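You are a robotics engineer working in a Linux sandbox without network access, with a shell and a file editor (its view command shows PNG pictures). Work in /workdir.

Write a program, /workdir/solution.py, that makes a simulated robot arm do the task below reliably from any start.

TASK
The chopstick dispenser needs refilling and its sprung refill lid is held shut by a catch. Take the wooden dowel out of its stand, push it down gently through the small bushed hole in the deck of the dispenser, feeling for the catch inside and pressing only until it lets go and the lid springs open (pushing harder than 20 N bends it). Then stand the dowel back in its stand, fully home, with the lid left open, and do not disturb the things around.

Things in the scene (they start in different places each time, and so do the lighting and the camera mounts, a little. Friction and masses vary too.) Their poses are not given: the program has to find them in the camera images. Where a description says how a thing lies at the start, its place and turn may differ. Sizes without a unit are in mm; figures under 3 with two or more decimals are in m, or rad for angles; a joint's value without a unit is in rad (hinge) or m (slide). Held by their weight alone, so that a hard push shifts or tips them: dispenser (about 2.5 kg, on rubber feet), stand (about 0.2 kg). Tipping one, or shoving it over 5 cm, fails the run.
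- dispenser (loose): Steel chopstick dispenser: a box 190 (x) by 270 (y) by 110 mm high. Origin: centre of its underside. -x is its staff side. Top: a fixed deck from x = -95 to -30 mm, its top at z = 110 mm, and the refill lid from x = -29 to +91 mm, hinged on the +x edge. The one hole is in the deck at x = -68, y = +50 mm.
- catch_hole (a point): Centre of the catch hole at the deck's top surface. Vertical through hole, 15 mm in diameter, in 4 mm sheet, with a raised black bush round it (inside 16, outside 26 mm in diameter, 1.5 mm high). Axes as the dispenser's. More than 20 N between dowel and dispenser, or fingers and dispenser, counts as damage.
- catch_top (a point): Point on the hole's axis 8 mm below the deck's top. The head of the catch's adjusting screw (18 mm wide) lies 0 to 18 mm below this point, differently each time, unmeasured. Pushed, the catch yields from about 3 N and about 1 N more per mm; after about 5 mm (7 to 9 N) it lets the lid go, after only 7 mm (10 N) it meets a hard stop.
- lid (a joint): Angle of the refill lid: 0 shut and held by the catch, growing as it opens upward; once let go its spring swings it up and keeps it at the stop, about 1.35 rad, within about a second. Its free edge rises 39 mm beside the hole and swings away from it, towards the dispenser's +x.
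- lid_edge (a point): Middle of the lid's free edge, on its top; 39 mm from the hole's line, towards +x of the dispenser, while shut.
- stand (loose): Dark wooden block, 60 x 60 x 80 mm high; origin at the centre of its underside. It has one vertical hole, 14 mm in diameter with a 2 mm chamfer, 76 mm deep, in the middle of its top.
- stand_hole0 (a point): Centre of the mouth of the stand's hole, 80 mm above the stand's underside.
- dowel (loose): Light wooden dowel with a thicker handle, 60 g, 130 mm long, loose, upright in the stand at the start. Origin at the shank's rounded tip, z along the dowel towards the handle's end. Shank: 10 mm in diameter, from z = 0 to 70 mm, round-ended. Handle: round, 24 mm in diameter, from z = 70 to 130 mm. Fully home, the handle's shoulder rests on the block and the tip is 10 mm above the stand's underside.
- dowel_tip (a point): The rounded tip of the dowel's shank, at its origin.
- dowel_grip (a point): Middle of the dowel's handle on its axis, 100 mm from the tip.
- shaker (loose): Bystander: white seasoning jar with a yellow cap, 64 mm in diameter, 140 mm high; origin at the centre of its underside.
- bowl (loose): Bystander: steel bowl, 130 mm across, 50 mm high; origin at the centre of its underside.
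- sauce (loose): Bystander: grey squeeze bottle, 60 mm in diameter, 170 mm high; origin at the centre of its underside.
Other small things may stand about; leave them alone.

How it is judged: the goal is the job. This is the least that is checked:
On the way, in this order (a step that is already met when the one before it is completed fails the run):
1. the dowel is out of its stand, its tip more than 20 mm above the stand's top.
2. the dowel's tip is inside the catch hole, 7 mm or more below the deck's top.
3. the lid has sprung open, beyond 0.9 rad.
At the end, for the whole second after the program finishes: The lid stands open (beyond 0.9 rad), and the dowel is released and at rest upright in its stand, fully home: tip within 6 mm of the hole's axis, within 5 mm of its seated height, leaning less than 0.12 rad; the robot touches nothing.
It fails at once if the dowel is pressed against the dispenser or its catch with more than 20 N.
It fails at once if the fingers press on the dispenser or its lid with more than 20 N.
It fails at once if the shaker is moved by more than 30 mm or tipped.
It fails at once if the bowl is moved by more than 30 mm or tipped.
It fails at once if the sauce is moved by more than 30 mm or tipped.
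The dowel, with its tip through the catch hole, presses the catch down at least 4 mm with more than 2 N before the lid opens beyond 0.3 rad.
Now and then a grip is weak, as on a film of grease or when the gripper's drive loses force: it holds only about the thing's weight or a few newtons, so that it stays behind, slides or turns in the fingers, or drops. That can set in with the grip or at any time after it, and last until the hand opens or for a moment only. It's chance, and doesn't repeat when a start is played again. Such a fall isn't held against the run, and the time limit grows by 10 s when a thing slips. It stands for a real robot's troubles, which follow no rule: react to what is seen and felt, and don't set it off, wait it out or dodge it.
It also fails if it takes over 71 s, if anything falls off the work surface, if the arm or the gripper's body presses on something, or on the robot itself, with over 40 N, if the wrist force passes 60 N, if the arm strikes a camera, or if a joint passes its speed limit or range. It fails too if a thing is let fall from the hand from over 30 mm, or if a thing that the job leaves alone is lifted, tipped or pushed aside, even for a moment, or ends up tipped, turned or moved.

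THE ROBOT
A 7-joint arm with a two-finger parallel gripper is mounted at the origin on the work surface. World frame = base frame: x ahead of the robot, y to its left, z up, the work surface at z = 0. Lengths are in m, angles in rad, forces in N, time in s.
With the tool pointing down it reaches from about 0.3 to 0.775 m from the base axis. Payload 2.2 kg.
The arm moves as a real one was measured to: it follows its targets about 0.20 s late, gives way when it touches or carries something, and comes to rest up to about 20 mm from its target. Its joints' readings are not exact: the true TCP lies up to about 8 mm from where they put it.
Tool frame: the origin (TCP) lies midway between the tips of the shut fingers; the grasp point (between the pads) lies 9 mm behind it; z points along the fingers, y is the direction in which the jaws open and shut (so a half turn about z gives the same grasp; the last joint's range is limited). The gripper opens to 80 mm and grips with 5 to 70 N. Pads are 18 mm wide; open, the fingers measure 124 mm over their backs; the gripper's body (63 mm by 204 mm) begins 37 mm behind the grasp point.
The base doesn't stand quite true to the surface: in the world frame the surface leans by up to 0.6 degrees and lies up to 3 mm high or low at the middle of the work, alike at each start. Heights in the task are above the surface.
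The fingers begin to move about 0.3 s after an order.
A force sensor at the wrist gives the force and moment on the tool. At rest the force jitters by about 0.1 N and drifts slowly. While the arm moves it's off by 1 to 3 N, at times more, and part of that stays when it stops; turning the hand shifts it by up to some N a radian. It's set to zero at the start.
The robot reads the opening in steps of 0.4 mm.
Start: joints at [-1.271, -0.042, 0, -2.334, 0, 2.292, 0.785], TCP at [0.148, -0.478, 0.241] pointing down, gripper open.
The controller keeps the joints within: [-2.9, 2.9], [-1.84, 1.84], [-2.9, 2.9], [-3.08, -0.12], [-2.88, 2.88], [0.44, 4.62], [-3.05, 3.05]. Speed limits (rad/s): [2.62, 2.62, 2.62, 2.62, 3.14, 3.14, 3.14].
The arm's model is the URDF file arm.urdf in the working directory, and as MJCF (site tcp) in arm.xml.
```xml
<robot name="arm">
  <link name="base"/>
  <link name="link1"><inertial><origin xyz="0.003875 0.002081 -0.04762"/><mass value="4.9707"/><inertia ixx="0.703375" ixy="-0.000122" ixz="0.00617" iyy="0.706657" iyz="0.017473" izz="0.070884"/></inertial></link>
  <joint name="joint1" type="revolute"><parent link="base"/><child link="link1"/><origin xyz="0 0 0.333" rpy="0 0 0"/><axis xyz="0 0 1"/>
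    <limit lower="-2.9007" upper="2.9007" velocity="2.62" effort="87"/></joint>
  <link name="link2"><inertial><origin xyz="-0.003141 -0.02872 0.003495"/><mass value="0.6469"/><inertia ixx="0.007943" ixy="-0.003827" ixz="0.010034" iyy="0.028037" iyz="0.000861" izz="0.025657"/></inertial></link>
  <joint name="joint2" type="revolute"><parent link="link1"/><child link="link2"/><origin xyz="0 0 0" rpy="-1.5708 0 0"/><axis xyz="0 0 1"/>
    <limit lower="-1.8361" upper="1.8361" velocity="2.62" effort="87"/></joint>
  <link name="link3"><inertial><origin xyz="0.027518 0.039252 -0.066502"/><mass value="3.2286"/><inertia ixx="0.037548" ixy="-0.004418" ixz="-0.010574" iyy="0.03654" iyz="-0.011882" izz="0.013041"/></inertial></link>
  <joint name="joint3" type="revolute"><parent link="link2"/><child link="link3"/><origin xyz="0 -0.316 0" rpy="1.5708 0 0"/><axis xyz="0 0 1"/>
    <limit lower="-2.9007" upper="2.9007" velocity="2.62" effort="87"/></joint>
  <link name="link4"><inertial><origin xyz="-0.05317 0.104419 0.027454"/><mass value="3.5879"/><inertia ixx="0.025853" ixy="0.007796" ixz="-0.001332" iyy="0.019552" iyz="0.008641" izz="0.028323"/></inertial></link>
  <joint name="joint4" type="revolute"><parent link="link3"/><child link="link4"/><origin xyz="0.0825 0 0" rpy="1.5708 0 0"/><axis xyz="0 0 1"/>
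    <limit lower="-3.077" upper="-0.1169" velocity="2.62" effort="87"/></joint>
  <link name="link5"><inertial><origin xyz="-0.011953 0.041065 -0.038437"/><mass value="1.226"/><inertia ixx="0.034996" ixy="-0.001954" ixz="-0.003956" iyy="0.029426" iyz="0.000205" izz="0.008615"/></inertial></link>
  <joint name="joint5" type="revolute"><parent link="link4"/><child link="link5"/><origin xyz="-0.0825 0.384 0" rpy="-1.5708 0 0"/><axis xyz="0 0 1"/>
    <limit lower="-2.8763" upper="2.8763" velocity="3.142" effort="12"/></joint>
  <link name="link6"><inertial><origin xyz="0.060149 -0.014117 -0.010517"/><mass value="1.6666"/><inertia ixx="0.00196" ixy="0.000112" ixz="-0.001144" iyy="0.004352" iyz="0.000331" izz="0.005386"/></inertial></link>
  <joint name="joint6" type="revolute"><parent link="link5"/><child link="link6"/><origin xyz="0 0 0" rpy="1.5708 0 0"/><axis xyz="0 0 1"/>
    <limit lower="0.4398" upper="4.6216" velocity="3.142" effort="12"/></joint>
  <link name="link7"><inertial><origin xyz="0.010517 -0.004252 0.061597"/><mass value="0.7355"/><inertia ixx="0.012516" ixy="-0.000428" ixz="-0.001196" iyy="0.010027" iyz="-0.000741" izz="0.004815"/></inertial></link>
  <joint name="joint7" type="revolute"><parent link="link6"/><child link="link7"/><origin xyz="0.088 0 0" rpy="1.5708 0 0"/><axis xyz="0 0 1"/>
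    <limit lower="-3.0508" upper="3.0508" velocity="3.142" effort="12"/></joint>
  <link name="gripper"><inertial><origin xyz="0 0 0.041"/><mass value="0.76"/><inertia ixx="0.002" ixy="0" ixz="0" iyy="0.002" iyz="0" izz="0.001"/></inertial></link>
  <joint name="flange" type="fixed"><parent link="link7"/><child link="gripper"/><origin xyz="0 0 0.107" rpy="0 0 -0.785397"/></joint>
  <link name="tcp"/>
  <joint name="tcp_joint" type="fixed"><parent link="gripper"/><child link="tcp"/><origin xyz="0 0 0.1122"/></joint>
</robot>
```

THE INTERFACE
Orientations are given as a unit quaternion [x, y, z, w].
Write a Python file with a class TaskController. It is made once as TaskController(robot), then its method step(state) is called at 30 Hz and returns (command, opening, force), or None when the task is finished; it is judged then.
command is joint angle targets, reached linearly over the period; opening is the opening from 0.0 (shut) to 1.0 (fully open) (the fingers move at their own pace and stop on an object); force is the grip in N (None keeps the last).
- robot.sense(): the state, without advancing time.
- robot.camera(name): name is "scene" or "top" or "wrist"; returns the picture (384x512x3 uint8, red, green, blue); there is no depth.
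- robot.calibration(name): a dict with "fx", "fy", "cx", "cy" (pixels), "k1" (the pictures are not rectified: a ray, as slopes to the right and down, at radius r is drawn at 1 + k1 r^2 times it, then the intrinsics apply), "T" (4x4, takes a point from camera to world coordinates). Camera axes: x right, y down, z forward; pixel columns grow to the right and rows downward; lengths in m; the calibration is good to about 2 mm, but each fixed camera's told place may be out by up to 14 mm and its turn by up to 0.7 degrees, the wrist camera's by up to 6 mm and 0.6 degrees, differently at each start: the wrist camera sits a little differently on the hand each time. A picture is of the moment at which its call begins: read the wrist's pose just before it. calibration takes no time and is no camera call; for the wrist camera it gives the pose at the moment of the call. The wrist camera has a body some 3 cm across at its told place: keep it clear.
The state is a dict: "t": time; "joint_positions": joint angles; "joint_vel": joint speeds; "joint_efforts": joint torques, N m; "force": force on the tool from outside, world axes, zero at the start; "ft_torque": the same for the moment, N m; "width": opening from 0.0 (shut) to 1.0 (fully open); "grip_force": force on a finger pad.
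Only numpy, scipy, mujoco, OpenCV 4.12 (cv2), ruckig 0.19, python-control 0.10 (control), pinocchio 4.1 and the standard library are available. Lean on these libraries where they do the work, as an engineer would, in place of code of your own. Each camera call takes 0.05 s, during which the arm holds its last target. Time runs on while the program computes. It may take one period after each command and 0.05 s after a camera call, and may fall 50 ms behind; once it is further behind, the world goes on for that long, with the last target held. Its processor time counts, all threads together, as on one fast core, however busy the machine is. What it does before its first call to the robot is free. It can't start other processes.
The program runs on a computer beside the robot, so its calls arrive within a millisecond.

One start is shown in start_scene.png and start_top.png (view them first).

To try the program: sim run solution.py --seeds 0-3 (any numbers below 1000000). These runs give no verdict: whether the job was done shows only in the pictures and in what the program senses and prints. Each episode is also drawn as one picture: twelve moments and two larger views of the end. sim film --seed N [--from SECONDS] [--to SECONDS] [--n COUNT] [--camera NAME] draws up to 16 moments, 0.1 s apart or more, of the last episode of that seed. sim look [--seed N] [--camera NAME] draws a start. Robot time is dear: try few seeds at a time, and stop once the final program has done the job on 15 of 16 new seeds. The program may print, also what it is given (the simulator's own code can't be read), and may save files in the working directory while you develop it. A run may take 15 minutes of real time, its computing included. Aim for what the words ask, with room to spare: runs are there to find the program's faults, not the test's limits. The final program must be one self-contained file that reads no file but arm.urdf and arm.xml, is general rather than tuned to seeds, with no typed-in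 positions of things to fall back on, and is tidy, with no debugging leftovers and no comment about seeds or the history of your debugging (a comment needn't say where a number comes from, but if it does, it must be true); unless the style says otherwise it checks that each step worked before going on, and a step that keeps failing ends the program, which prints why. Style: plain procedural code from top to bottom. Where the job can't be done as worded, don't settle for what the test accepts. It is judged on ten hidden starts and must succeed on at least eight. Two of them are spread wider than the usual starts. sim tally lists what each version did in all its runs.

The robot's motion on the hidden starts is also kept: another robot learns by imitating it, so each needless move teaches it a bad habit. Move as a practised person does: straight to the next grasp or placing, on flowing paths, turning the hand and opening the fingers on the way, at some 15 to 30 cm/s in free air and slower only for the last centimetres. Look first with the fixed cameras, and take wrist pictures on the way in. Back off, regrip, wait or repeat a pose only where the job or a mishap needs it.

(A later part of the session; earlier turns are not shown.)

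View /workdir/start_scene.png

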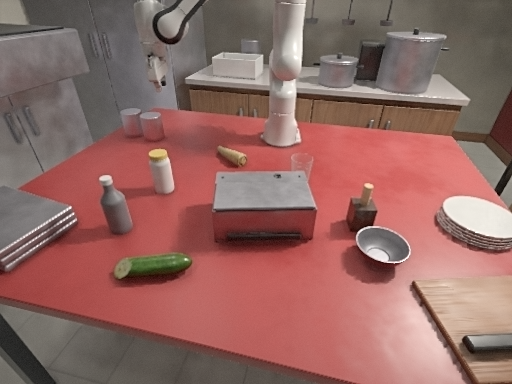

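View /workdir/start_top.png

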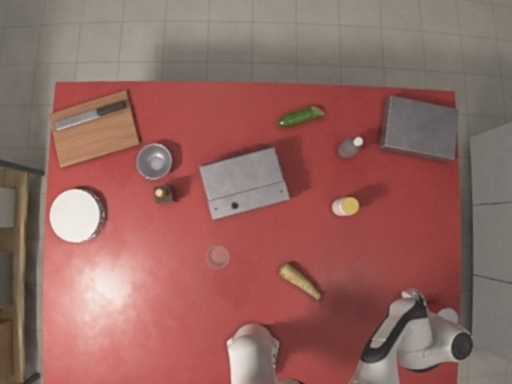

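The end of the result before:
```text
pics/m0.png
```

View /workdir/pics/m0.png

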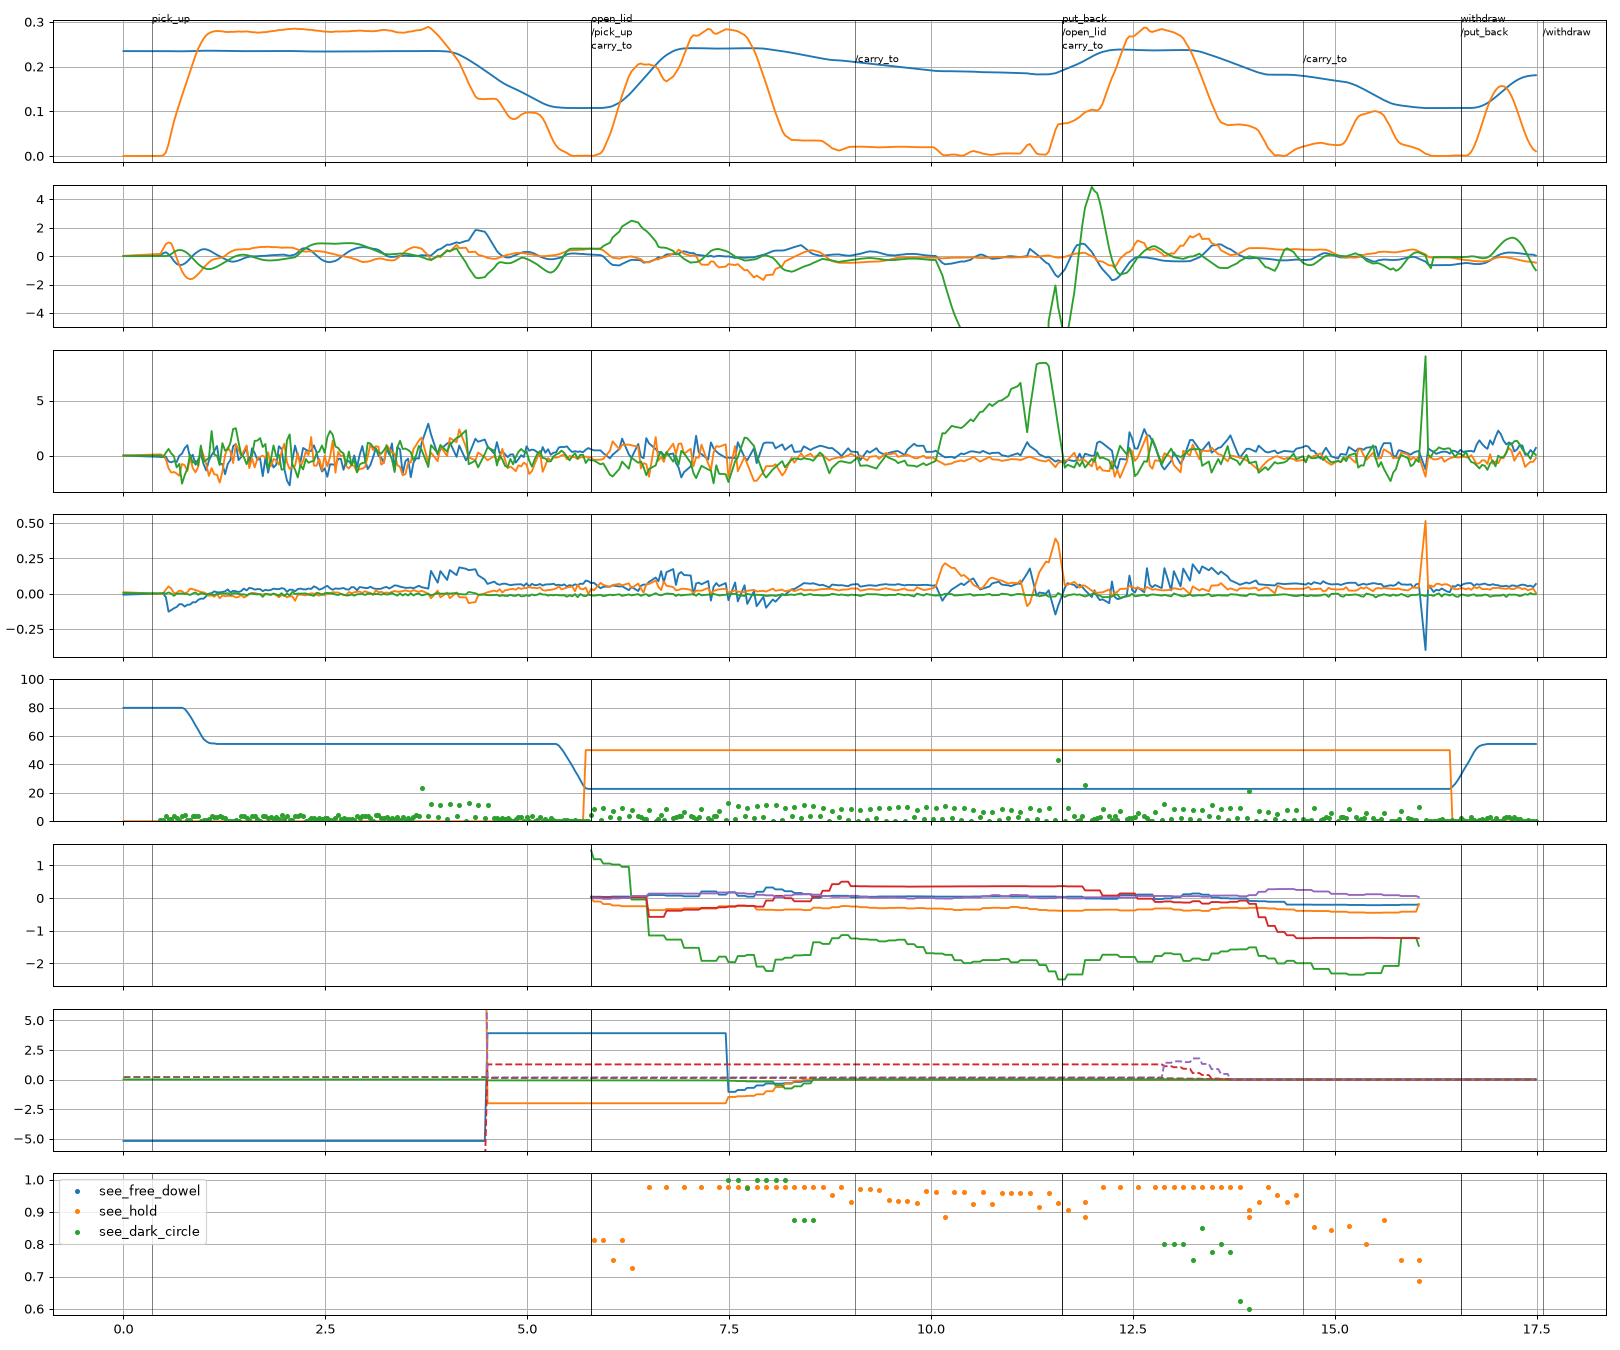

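```bash
cd /workdir && echo '{"after":"open_lid","delay":2.0,"dur":0.7,"opening":0.5}' > dev/inject.txt && sim run dev/rec.py --seeds 201; echo '{"after":"/carry_to","delay":0.2,"dur":20,"force":5,"opening":0.2885,"until_open":1}' > dev/inject.txt && sim run dev/rec.py --seeds 202; rm dev/inject.txt
```

```text
seed 201: ran (26.95 s, 0.52 s of it while the program computed)
  peaks (forces smoothed over 0.04 s; joint_speed as a share of its limit): {'wrist_N': 7.94, 'joint_speed': 0.37}
  printed:
    8.5 s: the dowel has slipped out of the fingers
    Done: the lid is open and the dowel stands home.
    /workdir/data/run_1799216936432999199 pick_up@0.3 open_lid@5.2 find_dowel@8.5 pick_up@10.2 open_lid@14.4 put_back@20.1 withdraw@24.6
seed 201 drawn, picture: /workdir/pics/film_79_201.png
1 run
seed 202: ran (17.05 s, 0.32 s of it while the program computed)
  peaks (forces smoothed over 0.04 s; joint_speed as a share of its limit): {'wrist_N': 8.09, 'joint_speed': 0.23}
  printed:
    Done: the lid is open and the dowel stands home.
    /workdir/data/run_1799216956886496747 pick_up@0.3 open_lid@4.0 put_back@9.7 withdraw@14.7
seed 202 drawn, picture: /workdir/pics/film_80_202.png
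1 run
```

```bash
cd /workdir && python3 dev/sum.py 2; echo '{"after":"open_lid","delay":1.45,"dur":0.7,"opening":0.5}' > dev/inject.txt && sim run dev/rec.py --seeds 201; rm dev/inject.txt
```

```text
99199 T25.5 h0[  0.1 106.7] | HOLE h[  1.2   0.6 117.3  -0.4   2.7] Fz0.8 rub0.1/0.1 deep17.8 ease[0. 0.] h0[  0.6 107.1] | HOLE h[ -0.3   0.3 105.2  24.7   3.1] Fz9.4 rub0.0/1.3 deep20.1 ease[-0.1 -0. ] | STAND h[ -0.4   0.3 103.7  -1.7   7.9] Fz2.8 rub0.1/0.6 deep67.6 ease[0. 0.] z 111.4 79.4
96747 T15.7 h0[  0.2 106.7] | HOLE h[  1.3  -0.2 103.3   5.5  -0.9] Fz8.1 rub0.0/0.6 deep21.1 ease[-0. -0.] | STAND h[  0.5  -0.3 102.9 -14.6   0.5] Fz2.3 rub0.1/0.4 deep65.2 ease[0. 0.] z 111.3 80.4
seed 201: ran (40.63 s, 1.77 s of it while the program computed)
  peaks (forces smoothed over 0.04 s; joint_speed as a share of its limit): {'wrist_N': 7.93, 'joint_speed': 0.4}
  printed:
    7.0 s: the dowel is held too poorly to press with
    7.7 s: the dowel has slipped out of the fingers
    13.4 s: the wrist camera does not find the dowel
    22.7 s: the wrist camera does not find the dowel
    29.8 s: the tip came down beside the hole
    Done: the lid is open and the dowel stands home.
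    /workdir/data/run_1799217013849668029 pick_up@0.3 open_lid@5.0 put_back@7.0 find_dowel@7.7 pick_up@9.2 find_dowel@13.4 pick_up@14.8 find_dowel@22.7 pick_up@22.8 open_lid@26.7 open_lid@29.8 put_back@34.1 withdraw@38.3
seed 201 drawn, picture: /workdir/pics/film_81_201.png
1 run
```

View /workdir/pics/film_81_201.png

```bash
cd /workdir && python3 dev/sum.py 1; python3 dev/show.py -1 >/dev/null; cat dev/show.py
```

View /workdir/pics/m0.png

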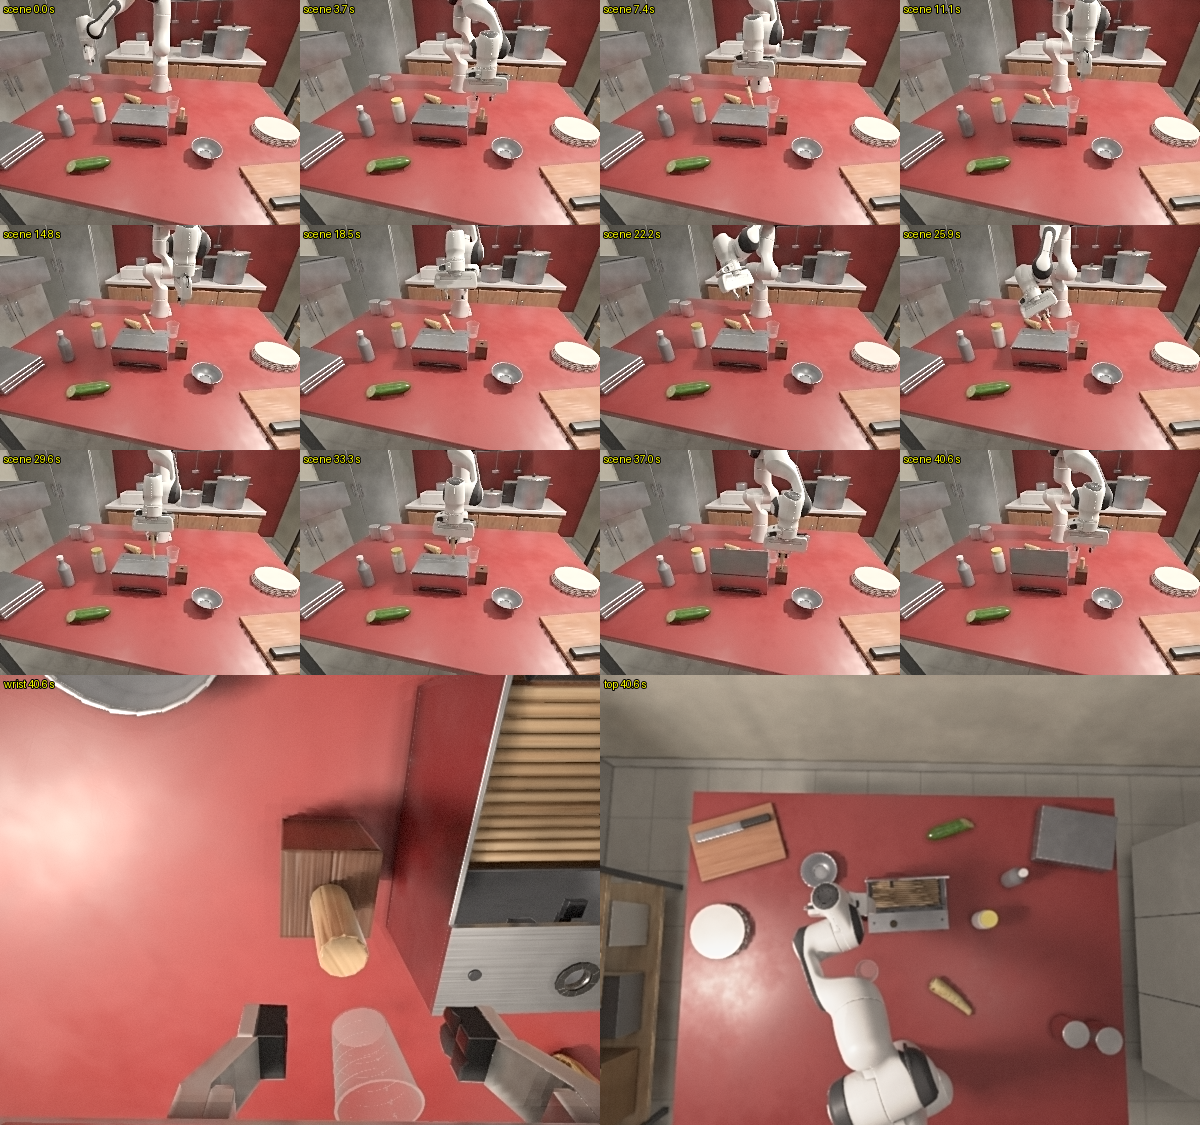

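```text
68029 T39.2 h0[  0.3 106.5] h0[  0.5 107.1] | HOLE h[ -0.8  -1.2 104.3 -41.2  43.9] Fz3.8 rub0.1/0.4 deep-7.1 ease[-0.3 -0. ] | HOLE h[ -2.   -0.5 106.7 -59.1  55.8] Fz9.1 rub0.1/1.1 deep20.8 ease[0. 0.] | STAND h[ -2.9  -0.6 106.2 -96.3  57.9] Fz2.6 rub0.6/0.6 deep70.5 ease[0.1 0. ] z 111.6 79.7
import sys,glob,pickle,cv2,numpy as np
sys.path.insert(0,'.');import solution as S
np.set_printoptions(precision=1,suppress=True,linewidth=200)
def load(k,pics=True):
    d=k if isinstance(k,str) and not k.lstrip('-').isdigit() else (sorted(glob.glob('data/run_*'))[int(k)] if abs(int(k))<1000 else glob.glob('data/run_*%s'%k)[0])
    return pickle.load(open(d+'/log.pkl','rb')),(sum([pickle.load(open(f,'rb')) for f in sorted(glob.glob(d+'/p*'))],[]) if pics else None)
if __name__=='__main__':
    R,P=load(sys.argv[1]);g=lambda k:np.array([l[k] for l in R['log']]);t=g('t')
    if len(sys.argv)==2:
        import matplotlib; matplotlib.use('Agg'); import matplotlib.pyplot as plt
        pos=np.array([S.kinematics(q)[0][:3,3] for q in g('joint_positions')])
        ref=np.array([np.interp(t,g('clock'),j) for j in g('ref').T]).T
        tipo=np.array([0,0,.096]);e=np.array([S.moved(S.kinematics(a)[0],tipo)-S.moved(S.kinematics(b)[0],tipo) for a,b in zip(ref,g('joint_positions'))])
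        f,a=plt.subplots(8,1,figsize=(18,15),sharex=True)
        a[0].plot(t,pos[:,2]);a[0].plot(t,np.linalg.norm(np.gradient(pos,t,axis=0),axis=1));a[1].plot(t,e*1e3);a[1].set_ylim(-5,5);a[2].plot(t,g('force'));a[3].plot(t,g('ft_torque'))
        a[4].plot(t,g('width')*80);a[4].plot(t,g('grip_force'));a[4].plot(t,g('cpu')*1e3,'.');a[4].set_ylim(0,100);a[5].plot(t,(g('held')-[0,0,.105,0,0])*[1e3,1e3,1e3,57,57])
        a[6].plot(t,(g('hole')-g('hole')[-1])*1e3);a[6].plot(t,(g('mouth')-g('mouth')[-1])*1e3,'--');a[6].set_ylim(-6,6)
        for n in ('see_free_dowel','see_hold','see_dark_circle'): a[7].plot([P[x[0]][1]['t'] for x in R['fits'] if x[1]==n],[x[3] for x in R['fits'] if x[1]==n],'.',label=n)
        a[7].legend()
        for tt,n in R['ev']: [x.axvline(tt,c='k',lw=.4) for x in a];a[0].text(tt,.3-.03*(n[0]=='/')-.06*('carry' in n),n,size=8)
        [x.grid() for x in a];plt.tight_layout();plt.savefig('pics/m0.png',dpi=90)
    else:
        t0,t1=map(float,sys.argv[2:4]);tp=np.array([p[1]['t'] for p in P]);idx=np.where((tp>=t0)&(tp<=t1))[0]
        idx=idx[np.linspace(0,len(idx)-1,min(12,len(idx))).round().astype(int)];V=[]
        for i in idx:
            im=P[i][3].copy();txt='%.2f'%tp[i]
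            for x in R['fits']:
                if x[0]==i:
                    txt+=' %.2f'%x[3]
                    for p in x[4]: cv2.circle(im,tuple(np.clip(p.round(),-9,999).astype(int)),1,(0,255,0),-1)
            cv2.putText(im,txt,(5,20),0,.6,(0,255,255),2);V.append(im)
        V+=[V[0]*0]*(-len(V)%3);cv2.imwrite('pics/m1.png',np.vstack([np.hstack(V[j:j+3]) for j in range(0,len(V),3)])[...,::-1])
```

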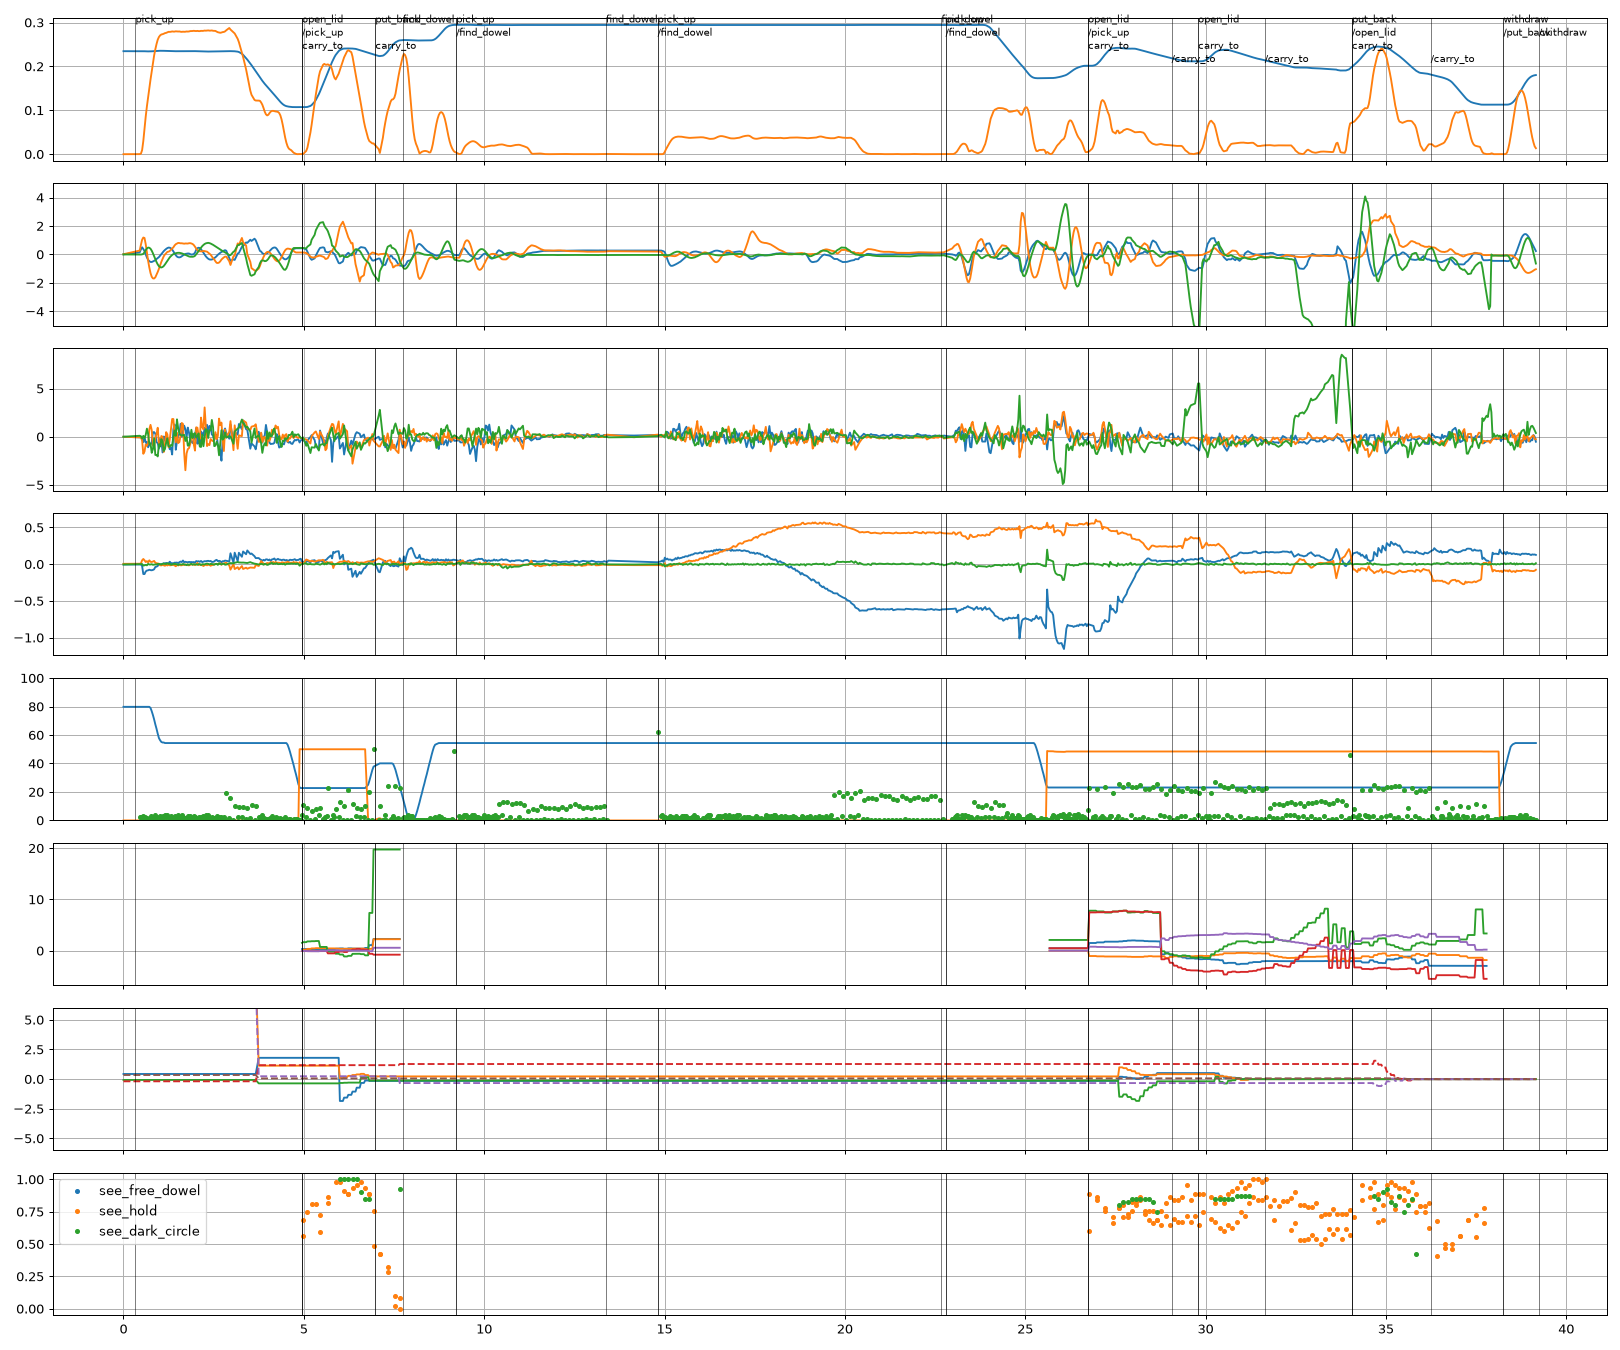

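```bash
cd /workdir && python3 dev/show.py -1 8.5 28
```

```bash
cd /workdir && cat > /tmp/a.py <<'E'
import sys;sys.path.insert(0,'dev');from show import *
np.set_printoptions(precision=3)
R,P=load(-1)
V=[]
for x in R['fits']:
    t=P[x[0]][1]['t']
    if x[1] not in('see_hold','see_dark_circle') and (8<t<10.5 or 13.3<t<15 or 22.6<t<25):
        print('%.2f'%t,x[0],x[1],x[2],round(x[3],2))
        if t<9.3 or 13.4<t<14.9 or 22.7<t<22.85:
            im=P[x[0]][3].copy()
            for p in x[4]: cv2.circle(im,tuple(np.clip(p.round(),-9,999).astype(int)),1,(0,255,0),-1)
            cv2.putText(im,'%.2f %.2f'%(t,x[3]),(5,20),0,.6,(0,255,255),2);V.append(im)
V+=[V[0]*0]*(-len(V)%3);cv2.imwrite('pics/m1.png',np.vstack([np.hstack(V[j:j+3]) for j in range(0,len(V),3)])[...,::-1])
E
python3 /tmp/a.py
```

View /workdir/pics/m1.png

```text
9.18 30 <genexpr> [ 0.    -0.019 -0.     0.014 -0.001] 0.66
9.18 30 <genexpr> [-0.001 -0.02  -0.     0.014 -0.002] 0.56
10.41 31 <genexpr> [ 0.001 -0.007  0.    -0.002 -0.001] 0.29
10.41 31 <genexpr> [-0.    -0.01  -0.    -0.015 -0.001] 0.32
13.32 56 <genexpr> [-0.004 -0.011  0.     0.003  0.001] 0.24
13.32 56 <genexpr> [-0.008 -0.012  0.     0.001  0.001] 0.17
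13.44 57 <genexpr> [ 0.018 -0.003 -0.     0.004  0.008] 0.39
13.44 57 <genexpr> [ 0.019 -0.008  0.    -0.001 -0.001] 0.32
22.62 87 <genexpr> [ 0.    -0.002  0.001 -0.14   0.003] 0.31
22.74 88 <genexpr> [-0.015 -0.016 -0.     0.001 -0.002] 0.17
22.74 88 <genexpr> [-0.014  0.007  0.    -0.     0.   ] 0.05
22.74 88 <genexpr> [ 0.001 -0.001  0.003 -0.642 -0.367] 0.98
23.57 89 <genexpr> [-0.001 -0.    -0.006 -0.058 -0.021] 0.92
23.69 90 <genexpr> [-0.001 -0.    -0.005 -0.051 -0.012] 0.9
23.81 91 <genexpr> [-0.001  0.    -0.007 -0.073 -0.023] 0.88
23.93 92 <genexpr> [-0.002  0.001 -0.009 -0.101 -0.045] 0.94
24.04 93 <genexpr> [-0.002  0.001 -0.004 -0.049 -0.001] 0.86
24.16 94 <genexpr> [-0.002  0.001 -0.005 -0.049 -0.   ] 0.92
24.27 95 <genexpr> [-0.002  0.001 -0.003 -0.038  0.014] 0.69
24.39 96 <genexpr> [-0.002  0.001 -0.003 -0.042  0.02 ] 0.67
```

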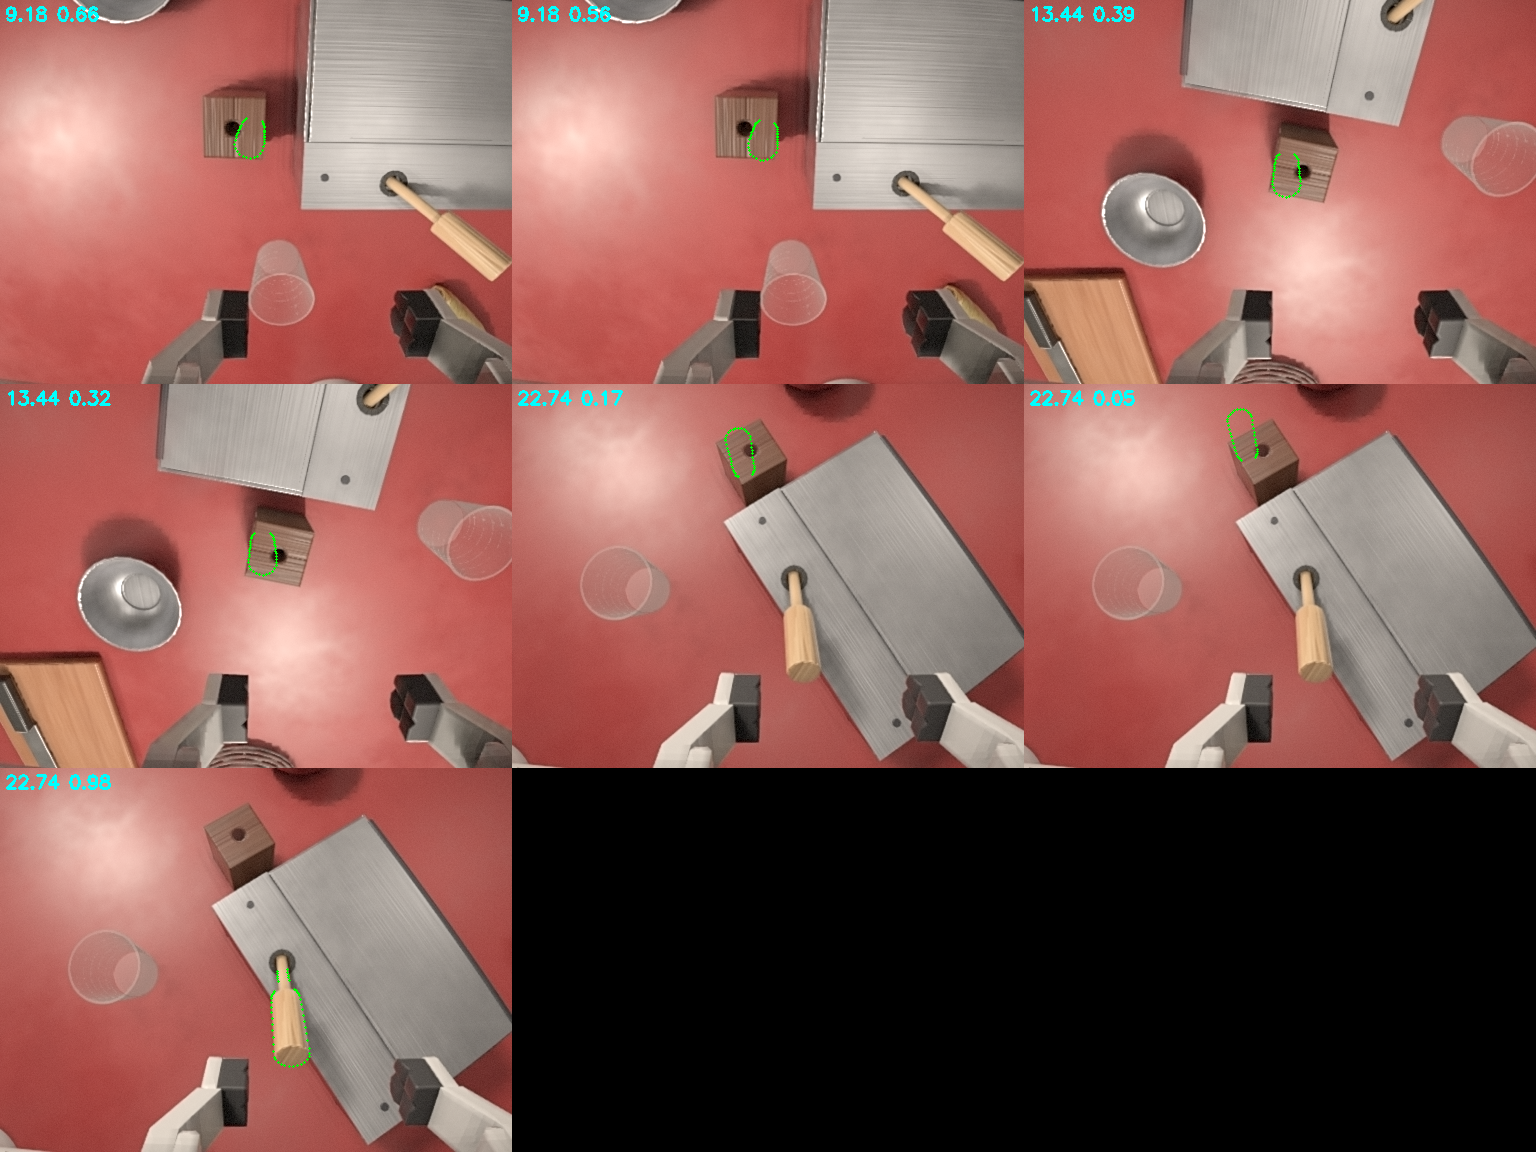

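```bash
cd /workdir && cat > /tmp/e.py <<'E'
import sys;sys.path.insert(0,'dev');from ed import *
rep('''def held_dowel(held):''','''def see_dowel_home(view, world):
    """The dowel if it stands fully home, else None."""
    home = dowel_at_home(world.mouth)
    seen = see_free_dowel(view, home)
    return seen if seen and np.linalg.norm(seen.tip - home.tip) < 0.005 else None


def held_dowel(held):''')
rep('''        seen = see_free_dowel(take_view(arm, "wrist"), world.dowel)
        if seen and np.linalg.norm(seen.tip - world.dowel.tip) < 0.005:
''','''        if see_dowel_home(take_view(arm, "wrist"), world):
''')
rep('(see_free_dowel(view, dowel_at_home(world.mouth, 0.021))','(see_dowel_home(view, world)')
save()
E
python3 /tmp/e.py; python3 -m pyflakes solution.py
echo '{"after":"open_lid","delay":1.45,"dur":0.7,"opening":0.5}' > dev/inject.txt && sim run dev/rec.py --seeds 201;  echo '{"after":"open_lid","delay":1.6,"dur":0.45,"opening":0.5}' > dev/inject.txt && sim run dev/rec.py --seeds 202; rm dev/inject.txt; python3 dev/sum.py 2
```

```text
seed 201: ran (29.01 s, 3.11 s of it while the program computed)
  peaks (forces smoothed over 0.04 s; joint_speed as a share of its limit): {'wrist_N': 13.22, 'joint_speed': 0.37}
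  printed:
    7.0 s: the dowel is held too poorly to press with
    7.8 s: the dowel has slipped out of the fingers
    11.6 s: the fingers came down on something
    18.1 s: the wrist camera does not find the dowel
    21.2 s: the fingers came down on something
    27.6 s: the wrist camera does not find the dowel
    Stopped: too many mishaps.
    /workdir/data/run_1799217101565581355 pick_up@0.3 open_lid@5.0 put_back@7.0 find_dowel@7.8 pick_up@9.2 find_dowel@11.6 pick_up@13.9 find_dowel@18.1 pick_up@18.8 find_dowel@21.2 pick_up@23.5
seed 201 drawn, picture: /workdir/pics/film_82_201.png
1 run
seed 202: ran (10.82 s, 1.47 s of it while the program computed)
  peaks (forces smoothed over 0.04 s; joint_speed as a share of its limit): {'wrist_N': 1.68, 'joint_speed': 0.23}
  printed:
    6.4 s: the dowel is held too poorly to press with
    6.7 s: the dowel has slipped out of the fingers
    Stopped: the hand has no room at [0.4 0.3 0. ].
    /workdir/data/run_1799217116852322424 pick_up@0.3 open_lid@4.0 put_back@6.4 find_dowel@6.7 pick_up@9.5
seed 202 drawn, picture: /workdir/pics/film_83_202.png
1 run
81355 T27.6 h0[  0.3 106.5] z 111.1 79.5
22424 T8.8 h0[  0.1 106.7] z 112.0 80.5
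```

View /workdir/pics/film_82_201.png

View /workdir/pics/film_83_202.png

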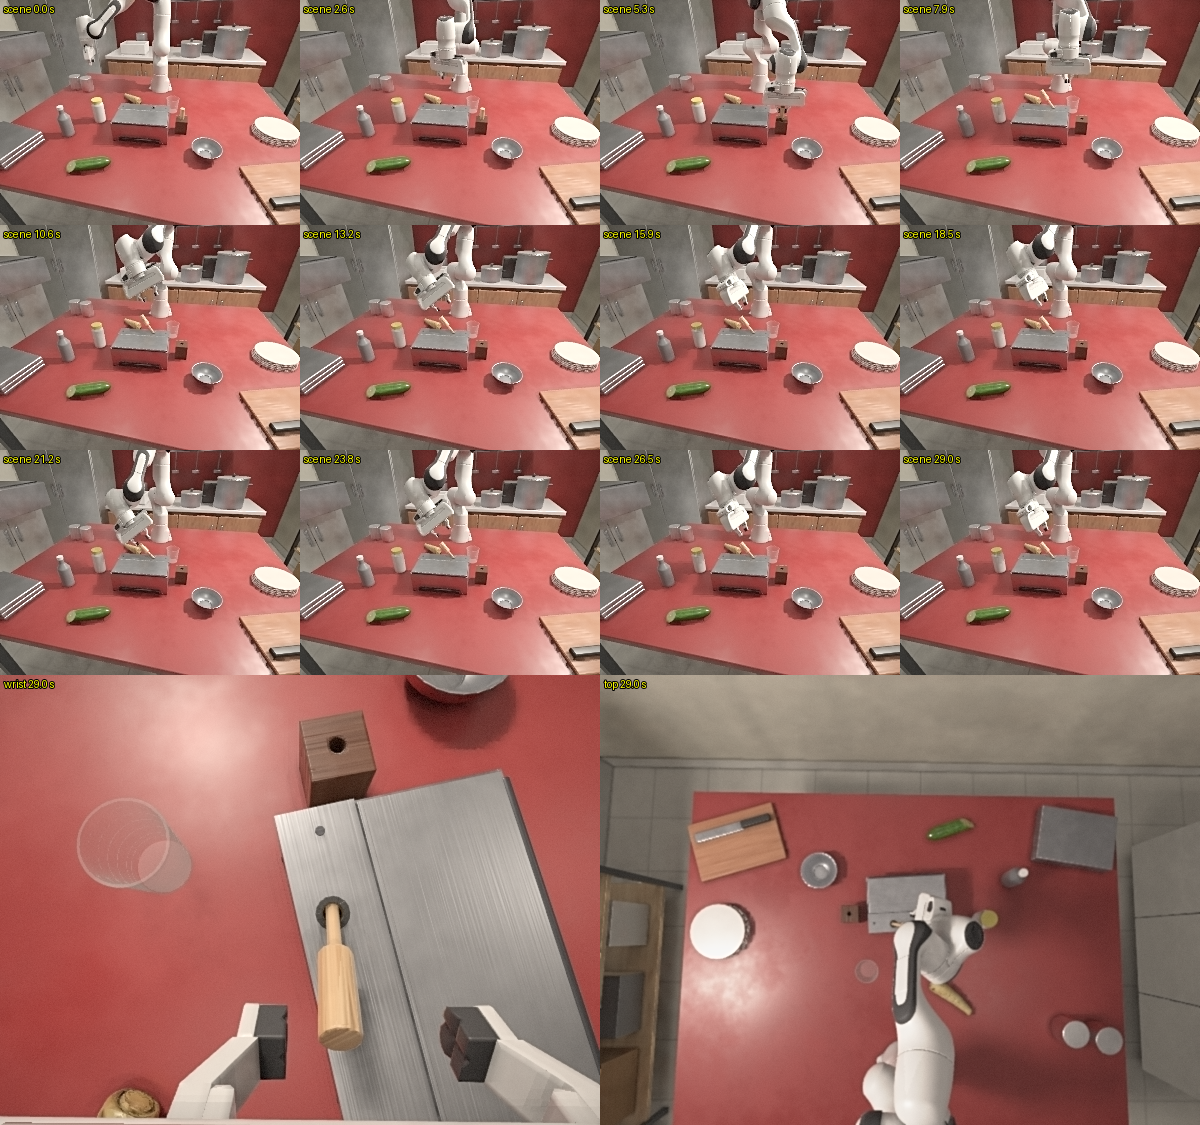

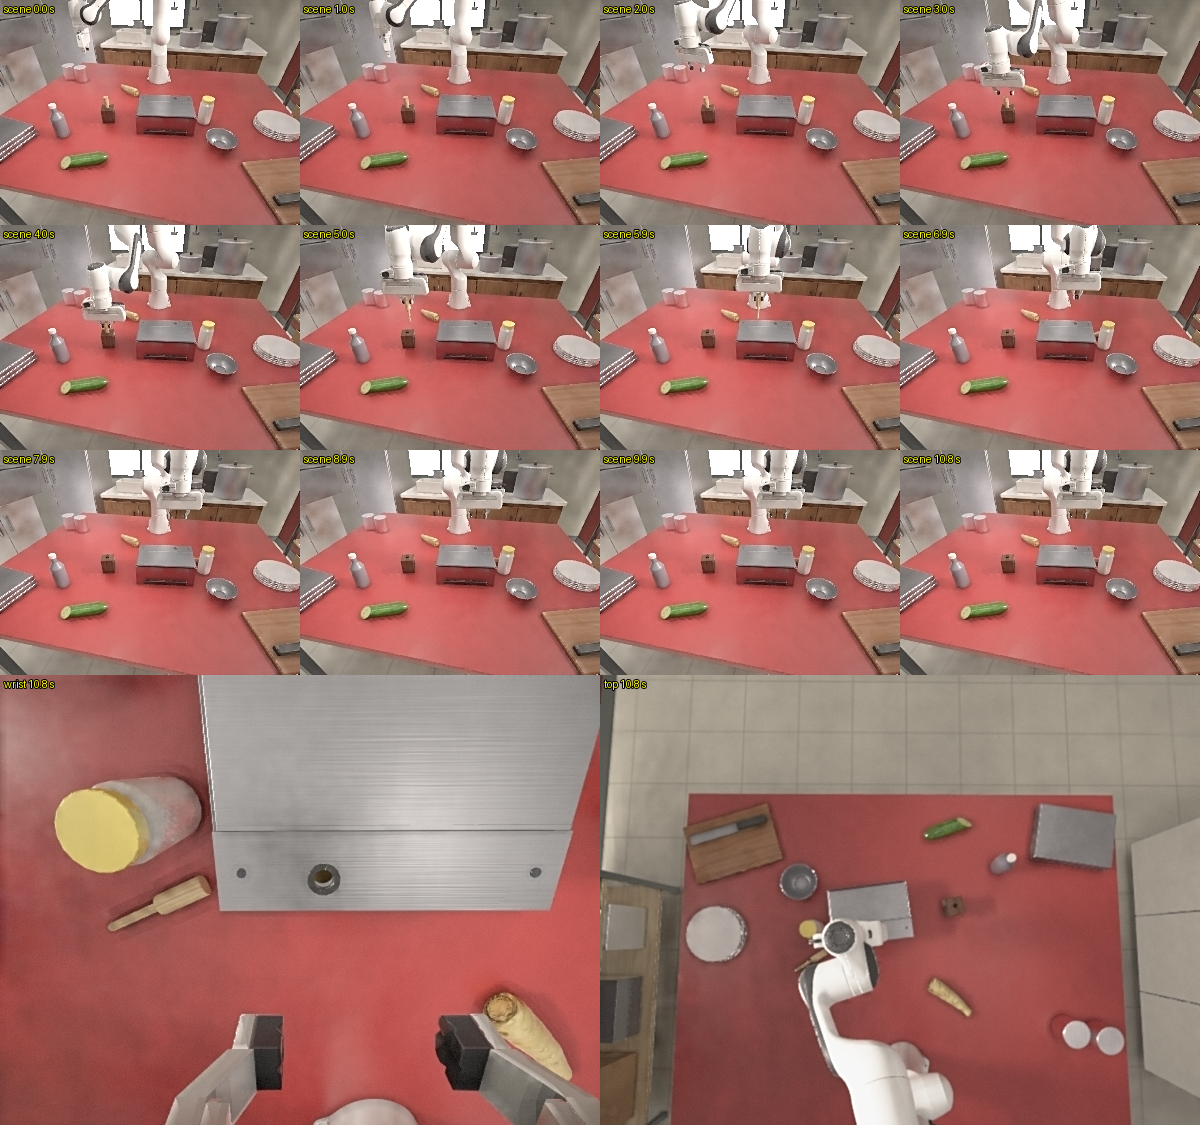

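```bash
cd /workdir && cat > /tmp/e.py <<'E'
import sys;sys.path.insert(0,'dev');from ed import *
rep('''    return choose_pose(arm, world, grip, GRASP_POINT, options, world.box_yaw, True)
''','''    level_jaws = [option for option in options if abs(option[2]) < 0.12]
    with_lid = world.lid_open or dowel.place == "stand"
    return choose_pose(arm, world, grip, GRASP_POINT, level_jaws, world.box_yaw, with_lid)
''')
rep('"hole", 0.03))','"hole", 0.036))')
save()
E
python3 /tmp/e.py; python3 -m pyflakes solution.py
echo '{"after":"open_lid","delay":1.45,"dur":0.7,"opening":0.5}' > dev/inject.txt && sim run dev/rec.py --seeds 201; rm dev/inject.txt; python3 dev/sum.py 1
```

```text
seed 201: ran (20.17 s, 0.4 s of it while the program computed)
  peaks (forces smoothed over 0.04 s; joint_speed as a share of its limit): {'wrist_N': 7.97, 'joint_speed': 0.3}
  printed:
    5.4 s: the grip is too weak to lift the dowel
    7.0 s: the grip is too weak to lift the dowel
    Done: the lid is open and the dowel stands home.
    /workdir/data/run_1799217171777040279 pick_up@0.3 open_lid@5.2 put_back@5.4 pick_up@5.8 open_lid@6.7 put_back@7.0 pick_up@7.2 open_lid@8.3 put_back@13.3 withdraw@17.8
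seed 201 drawn, picture: /workdir/pics/film_84_201.png
1 run
40279 T18.7 h0[  0.1 106.7] h0[  0.2 106.6] h0[  0.2 106.5] | HOLE h[  0.9  -0.1 101.7 -63.2   8.4] Fz8.8 rub0.0/1.2 deep17.9 ease[-0.2 -0. ] | STAND h[  0.5   0.4 103.4 -24.8   5.7] Fz1.2 rub0.0/0.3 deep69.3 ease[0. 0.] z 111.9 79.4
```

```bash
cd /workdir && echo '{"after":"open_lid","delay":1.45,"dur":0.7,"opening":0.5}' > dev/inject.txt && sim run dev/rec.py --seeds 201; rm dev/inject.txt; python3 dev/sum.py 1
```

```text
seed 201: ran (28.07 s, 0.74 s of it while the program computed)
  peaks (forces smoothed over 0.04 s; joint_speed as a share of its limit): {'wrist_N': 8.26, 'joint_speed': 0.41}
  printed:
    7.2 s: the dowel is held too poorly to press with
    8.0 s: the dowel has slipped out of the fingers
    Done: the lid is open and the dowel stands home.
    /workdir/data/run_1799217211545956879 pick_up@0.3 open_lid@5.2 put_back@7.2 find_dowel@8.0 pick_up@9.5 open_lid@15.8 put_back@21.4 withdraw@25.7
seed 201 drawn, picture: /workdir/pics/film_85_201.png
1 run
56879 T26.6 h0[  0.1 106.7] h0[  0.1 107.3] | HOLE h[   1.8   -0.9  102.7 -135.3   51.8] Fz9.0 rub0.1/1.3 deep22.1 ease[-0.  0.] | STAND h[   1.3   -0.6  102.2 -167.7   60.9] Fz2.8 rub0.6/0.6 deep65.0 ease[0. 0.] z 112.2 79.4
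```

```bash
cd /workdir && grep -n -i "seed\|debug\|todo\|open(" solution.py; awk 'length>120' solution.py; sim run solution.py --seeds 300-303; sim run solution.py --seeds 304-307
```

```text
677:def lid_is_open(world, view):
1043:            if lid_is_open(world, view) or (force[2] > 4 and before is not None
1063:    while not (view and lid_is_open(world, view)):
seed 300: ran (18.02 s, 0.31 s of it while the program computed)
  peaks (forces smoothed over 0.04 s; joint_speed as a share of its limit): {'wrist_N': 8.38, 'joint_speed': 0.24}
  printed:
    Done: the lid is open and the dowel stands home.
seed 301: ran (16.83 s, 0.32 s of it while the program computed)
  peaks (forces smoothed over 0.04 s; joint_speed as a share of its limit): {'wrist_N': 8.33, 'joint_speed': 0.25}
  printed:
    Done: the lid is open and the dowel stands home.
seed 302: ran (16.57 s, 0.31 s of it while the program computed)
  peaks (forces smoothed over 0.04 s; joint_speed as a share of its limit): {'wrist_N': 8.14, 'joint_speed': 0.35}
  printed:
    Done: the lid is open and the dowel stands home.
seed 303: ran (1.44 s, 0.09 s of it while the program computed)
  peaks (forces smoothed over 0.04 s; joint_speed as a share of its limit): {'wrist_N': 0.05, 'joint_speed': 0.0}
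  printed:
    Stopped: the dispenser is not to be seen from above.
seed 300 drawn, picture: /workdir/pics/film_89_300.png
seed 301 drawn, picture: /workdir/pics/film_89_301.png
seed 302 drawn, picture: /workdir/pics/film_89_302.png
4 run
seed 304: ran (18.96 s, 0.31 s of it while the program computed)
  peaks (forces smoothed over 0.04 s; joint_speed as a share of its limit): {'wrist_N': 8.28, 'joint_speed': 0.32}
  printed:
    Done: the lid is open and the dowel stands home.
seed 305: ran (17.88 s, 0.32 s of it while the program computed)
  peaks (forces smoothed over 0.04 s; joint_speed as a share of its limit): {'wrist_N': 8.13, 'joint_speed': 0.28}
  printed:
    Done: the lid is open and the dowel stands home.
seed 306: ran (16.89 s, 0.31 s of it while the program computed)
  peaks (forces smoothed over 0.04 s; joint_speed as a share of its limit): {'wrist_N': 8.0, 'joint_speed': 0.23}
  printed:
    Done: the lid is open and the dowel stands home.
seed 307: ran (17.42 s, 0.32 s of it while the program computed)
  peaks (forces smoothed over 0.04 s; joint_speed as a share of its limit): {'wrist_N': 7.94, 'joint_speed': 0.26}
  printed:
    Done: the lid is open and the dowel stands home.
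seed 304 drawn, picture: /workdir/pics/film_93_304.png
seed 305 drawn, picture: /workdir/pics/film_93_305.png
seed 306 drawn, picture: /workdir/pics/film_93_306.png
seed 307 drawn, picture: /workdir/pics/film_93_307.png
4 run
```

```bash
cd /workdir && cat dev/grab.py; cat dev/t2.py; ls data | grep -v run_ | head -60; sim look --seed 303 --camera top
```

```text
import numpy as np, pickle, os, time, glob
class TaskController:
    def __init__(s, robot):
        s.r=robot
    def step(s, st):
        d={'st':st}
        for n in ('scene','top','wrist'):
            d[n+'_cal']=s.r.calibration(n); d[n]=s.r.camera(n)
        np.set_printoptions(precision=4,suppress=True)
        pickle.dump(d,open('/workdir/data/start_%d.pkl'%time.time_ns(),'wb'))
        return None
import sys,pickle,time;sys.path.insert(0,'.');import solution as S,numpy as np
np.set_printoptions(precision=3,suppress=True,linewidth=200)
class Rb:
    def __init__(s,d): s.d=d
    def sense(s): return s.d['st']
    def camera(s,n): return s.d[n]
    def calibration(s,n): return dict(s.d[n+'_cal'])
for i in range(40):
    r=Rb(pickle.load(open(f'data/s{i:03d}.pkl','rb')));a=S.make_arm(r);t=time.process_time();w=S.survey(a);a.mount=S.find_mount(a);t1=time.process_time()
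    an=S.grasp_angles(a,w,w.dowel);p=S.grasp_position(w.dowel,an);z=S.travel_height(a,w,p[:2],an,.156)
    print(i,'%.2f %.2f'%(t1-t,time.process_time()-t1),w.hole[:2],w.mouth[:2],w.bystanders[:,:2].ravel(),'%.2f %.2f'%(w.box_yaw,an[0]-w.box_yaw),'%.3f %.3f'%(S.clearance(S.obstacles(w,True),S.hand_balls(a),p,an),z))
e2.pkl
e2_000.pkl
e2_080.pkl
e2_160.pkl
e3_1799215562707141591.pkl
e3_1799215563287874856.pkl
e3_1799215563717024686.pkl
exp1.pkl
obs3.pkl
obs5.pkl
s000.pkl
s001.pkl
s002.pkl
s003.pkl
s004.pkl
s005.pkl
s006.pkl
s007.pkl
s008.pkl
s009.pkl
s010.pkl
s011.pkl
s012.pkl
s013.pkl
s014.pkl
s015.pkl
s016.pkl
s017.pkl
s018.pkl
s019.pkl
s020.pkl
s021.pkl
s022.pkl
s023.pkl
s024.pkl
s025.pkl
s026.pkl
s027.pkl
s028.pkl
s029.pkl
s030.pkl
s031.pkl
s032.pkl
s033.pkl
s034.pkl
s035.pkl
s036.pkl
s037.pkl
s038.pkl
s039.pkl
picture: /workdir/pics/look_5.png
```

View /workdir/pics/look_5.png

```bash
cd /workdir && sim run dev/grab.py --seeds 303 && mv data/start_*.pkl data/s040.pkl; sim tally | tail -30
```

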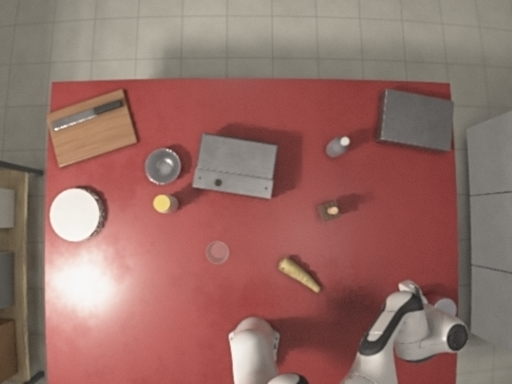

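```text
seed 303: ran (1.45 s)
  peaks (forces smoothed over 0.04 s; joint_speed as a share of its limit): {'wrist_N': 0.05, 'joint_speed': 0.0}
1 run
version 1, dev/grab.py: 2 runs, on seeds 0-1; peak wrist force 0 N, highest fall 0 mm, largest shift of a thing to be left alone 0 mm
version 2, dev/grab.py: 39 runs, on seeds 2-39,303; peak wrist force 0 N, highest fall 0 mm, largest shift of a thing to be left alone 0 mm
version 3, dev/exp1.py: 1 runs, on seeds 1; peak wrist force 1 N, highest fall 0 mm, largest shift of a thing to be left alone 0 mm
version 4, dev/exp2.py: 1 runs, on seeds 1; peak wrist force 12 N, highest fall 0 mm, largest shift of a thing to be left alone 0 mm
version 5, dev/exp2.py: 1 runs, on seeds 4; peak wrist force 12 N, highest fall 0 mm, largest shift of a thing to be left alone 0 mm
version 6, dev/rec.py: 12 runs, on seeds 7,23,30,100-105; peak wrist force 19 N, highest fall 0 mm, largest shift of a thing to be left alone 0 mm
version 7, dev/exp3.py: 3 runs, on seeds 2,11,30; peak wrist force 1 N, highest fall 0 mm, largest shift of a thing to be left alone 0 mm
version 8, dev/rec.py: 1 runs, on seeds 102; peak wrist force 8 N, highest fall 0 mm, largest shift of a thing to be left alone 0 mm
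version 9, dev/rec.py: 4 runs, on seeds 102-103,105; peak wrist force 8 N, highest fall 97 mm, largest shift of a thing to be left alone 0 mm
version 10, dev/rec.py: 22 runs, on seeds 1,16,105-113,200-203; peak wrist force 13 N, highest fall 126 mm, largest shift of a thing to be left alone 0 mm
version 11, solution.py as it stands: 8 runs, on seeds 300-307; peak wrist force 8 N, highest fall 0 mm, largest shift of a thing to be left alone 0 mm
```

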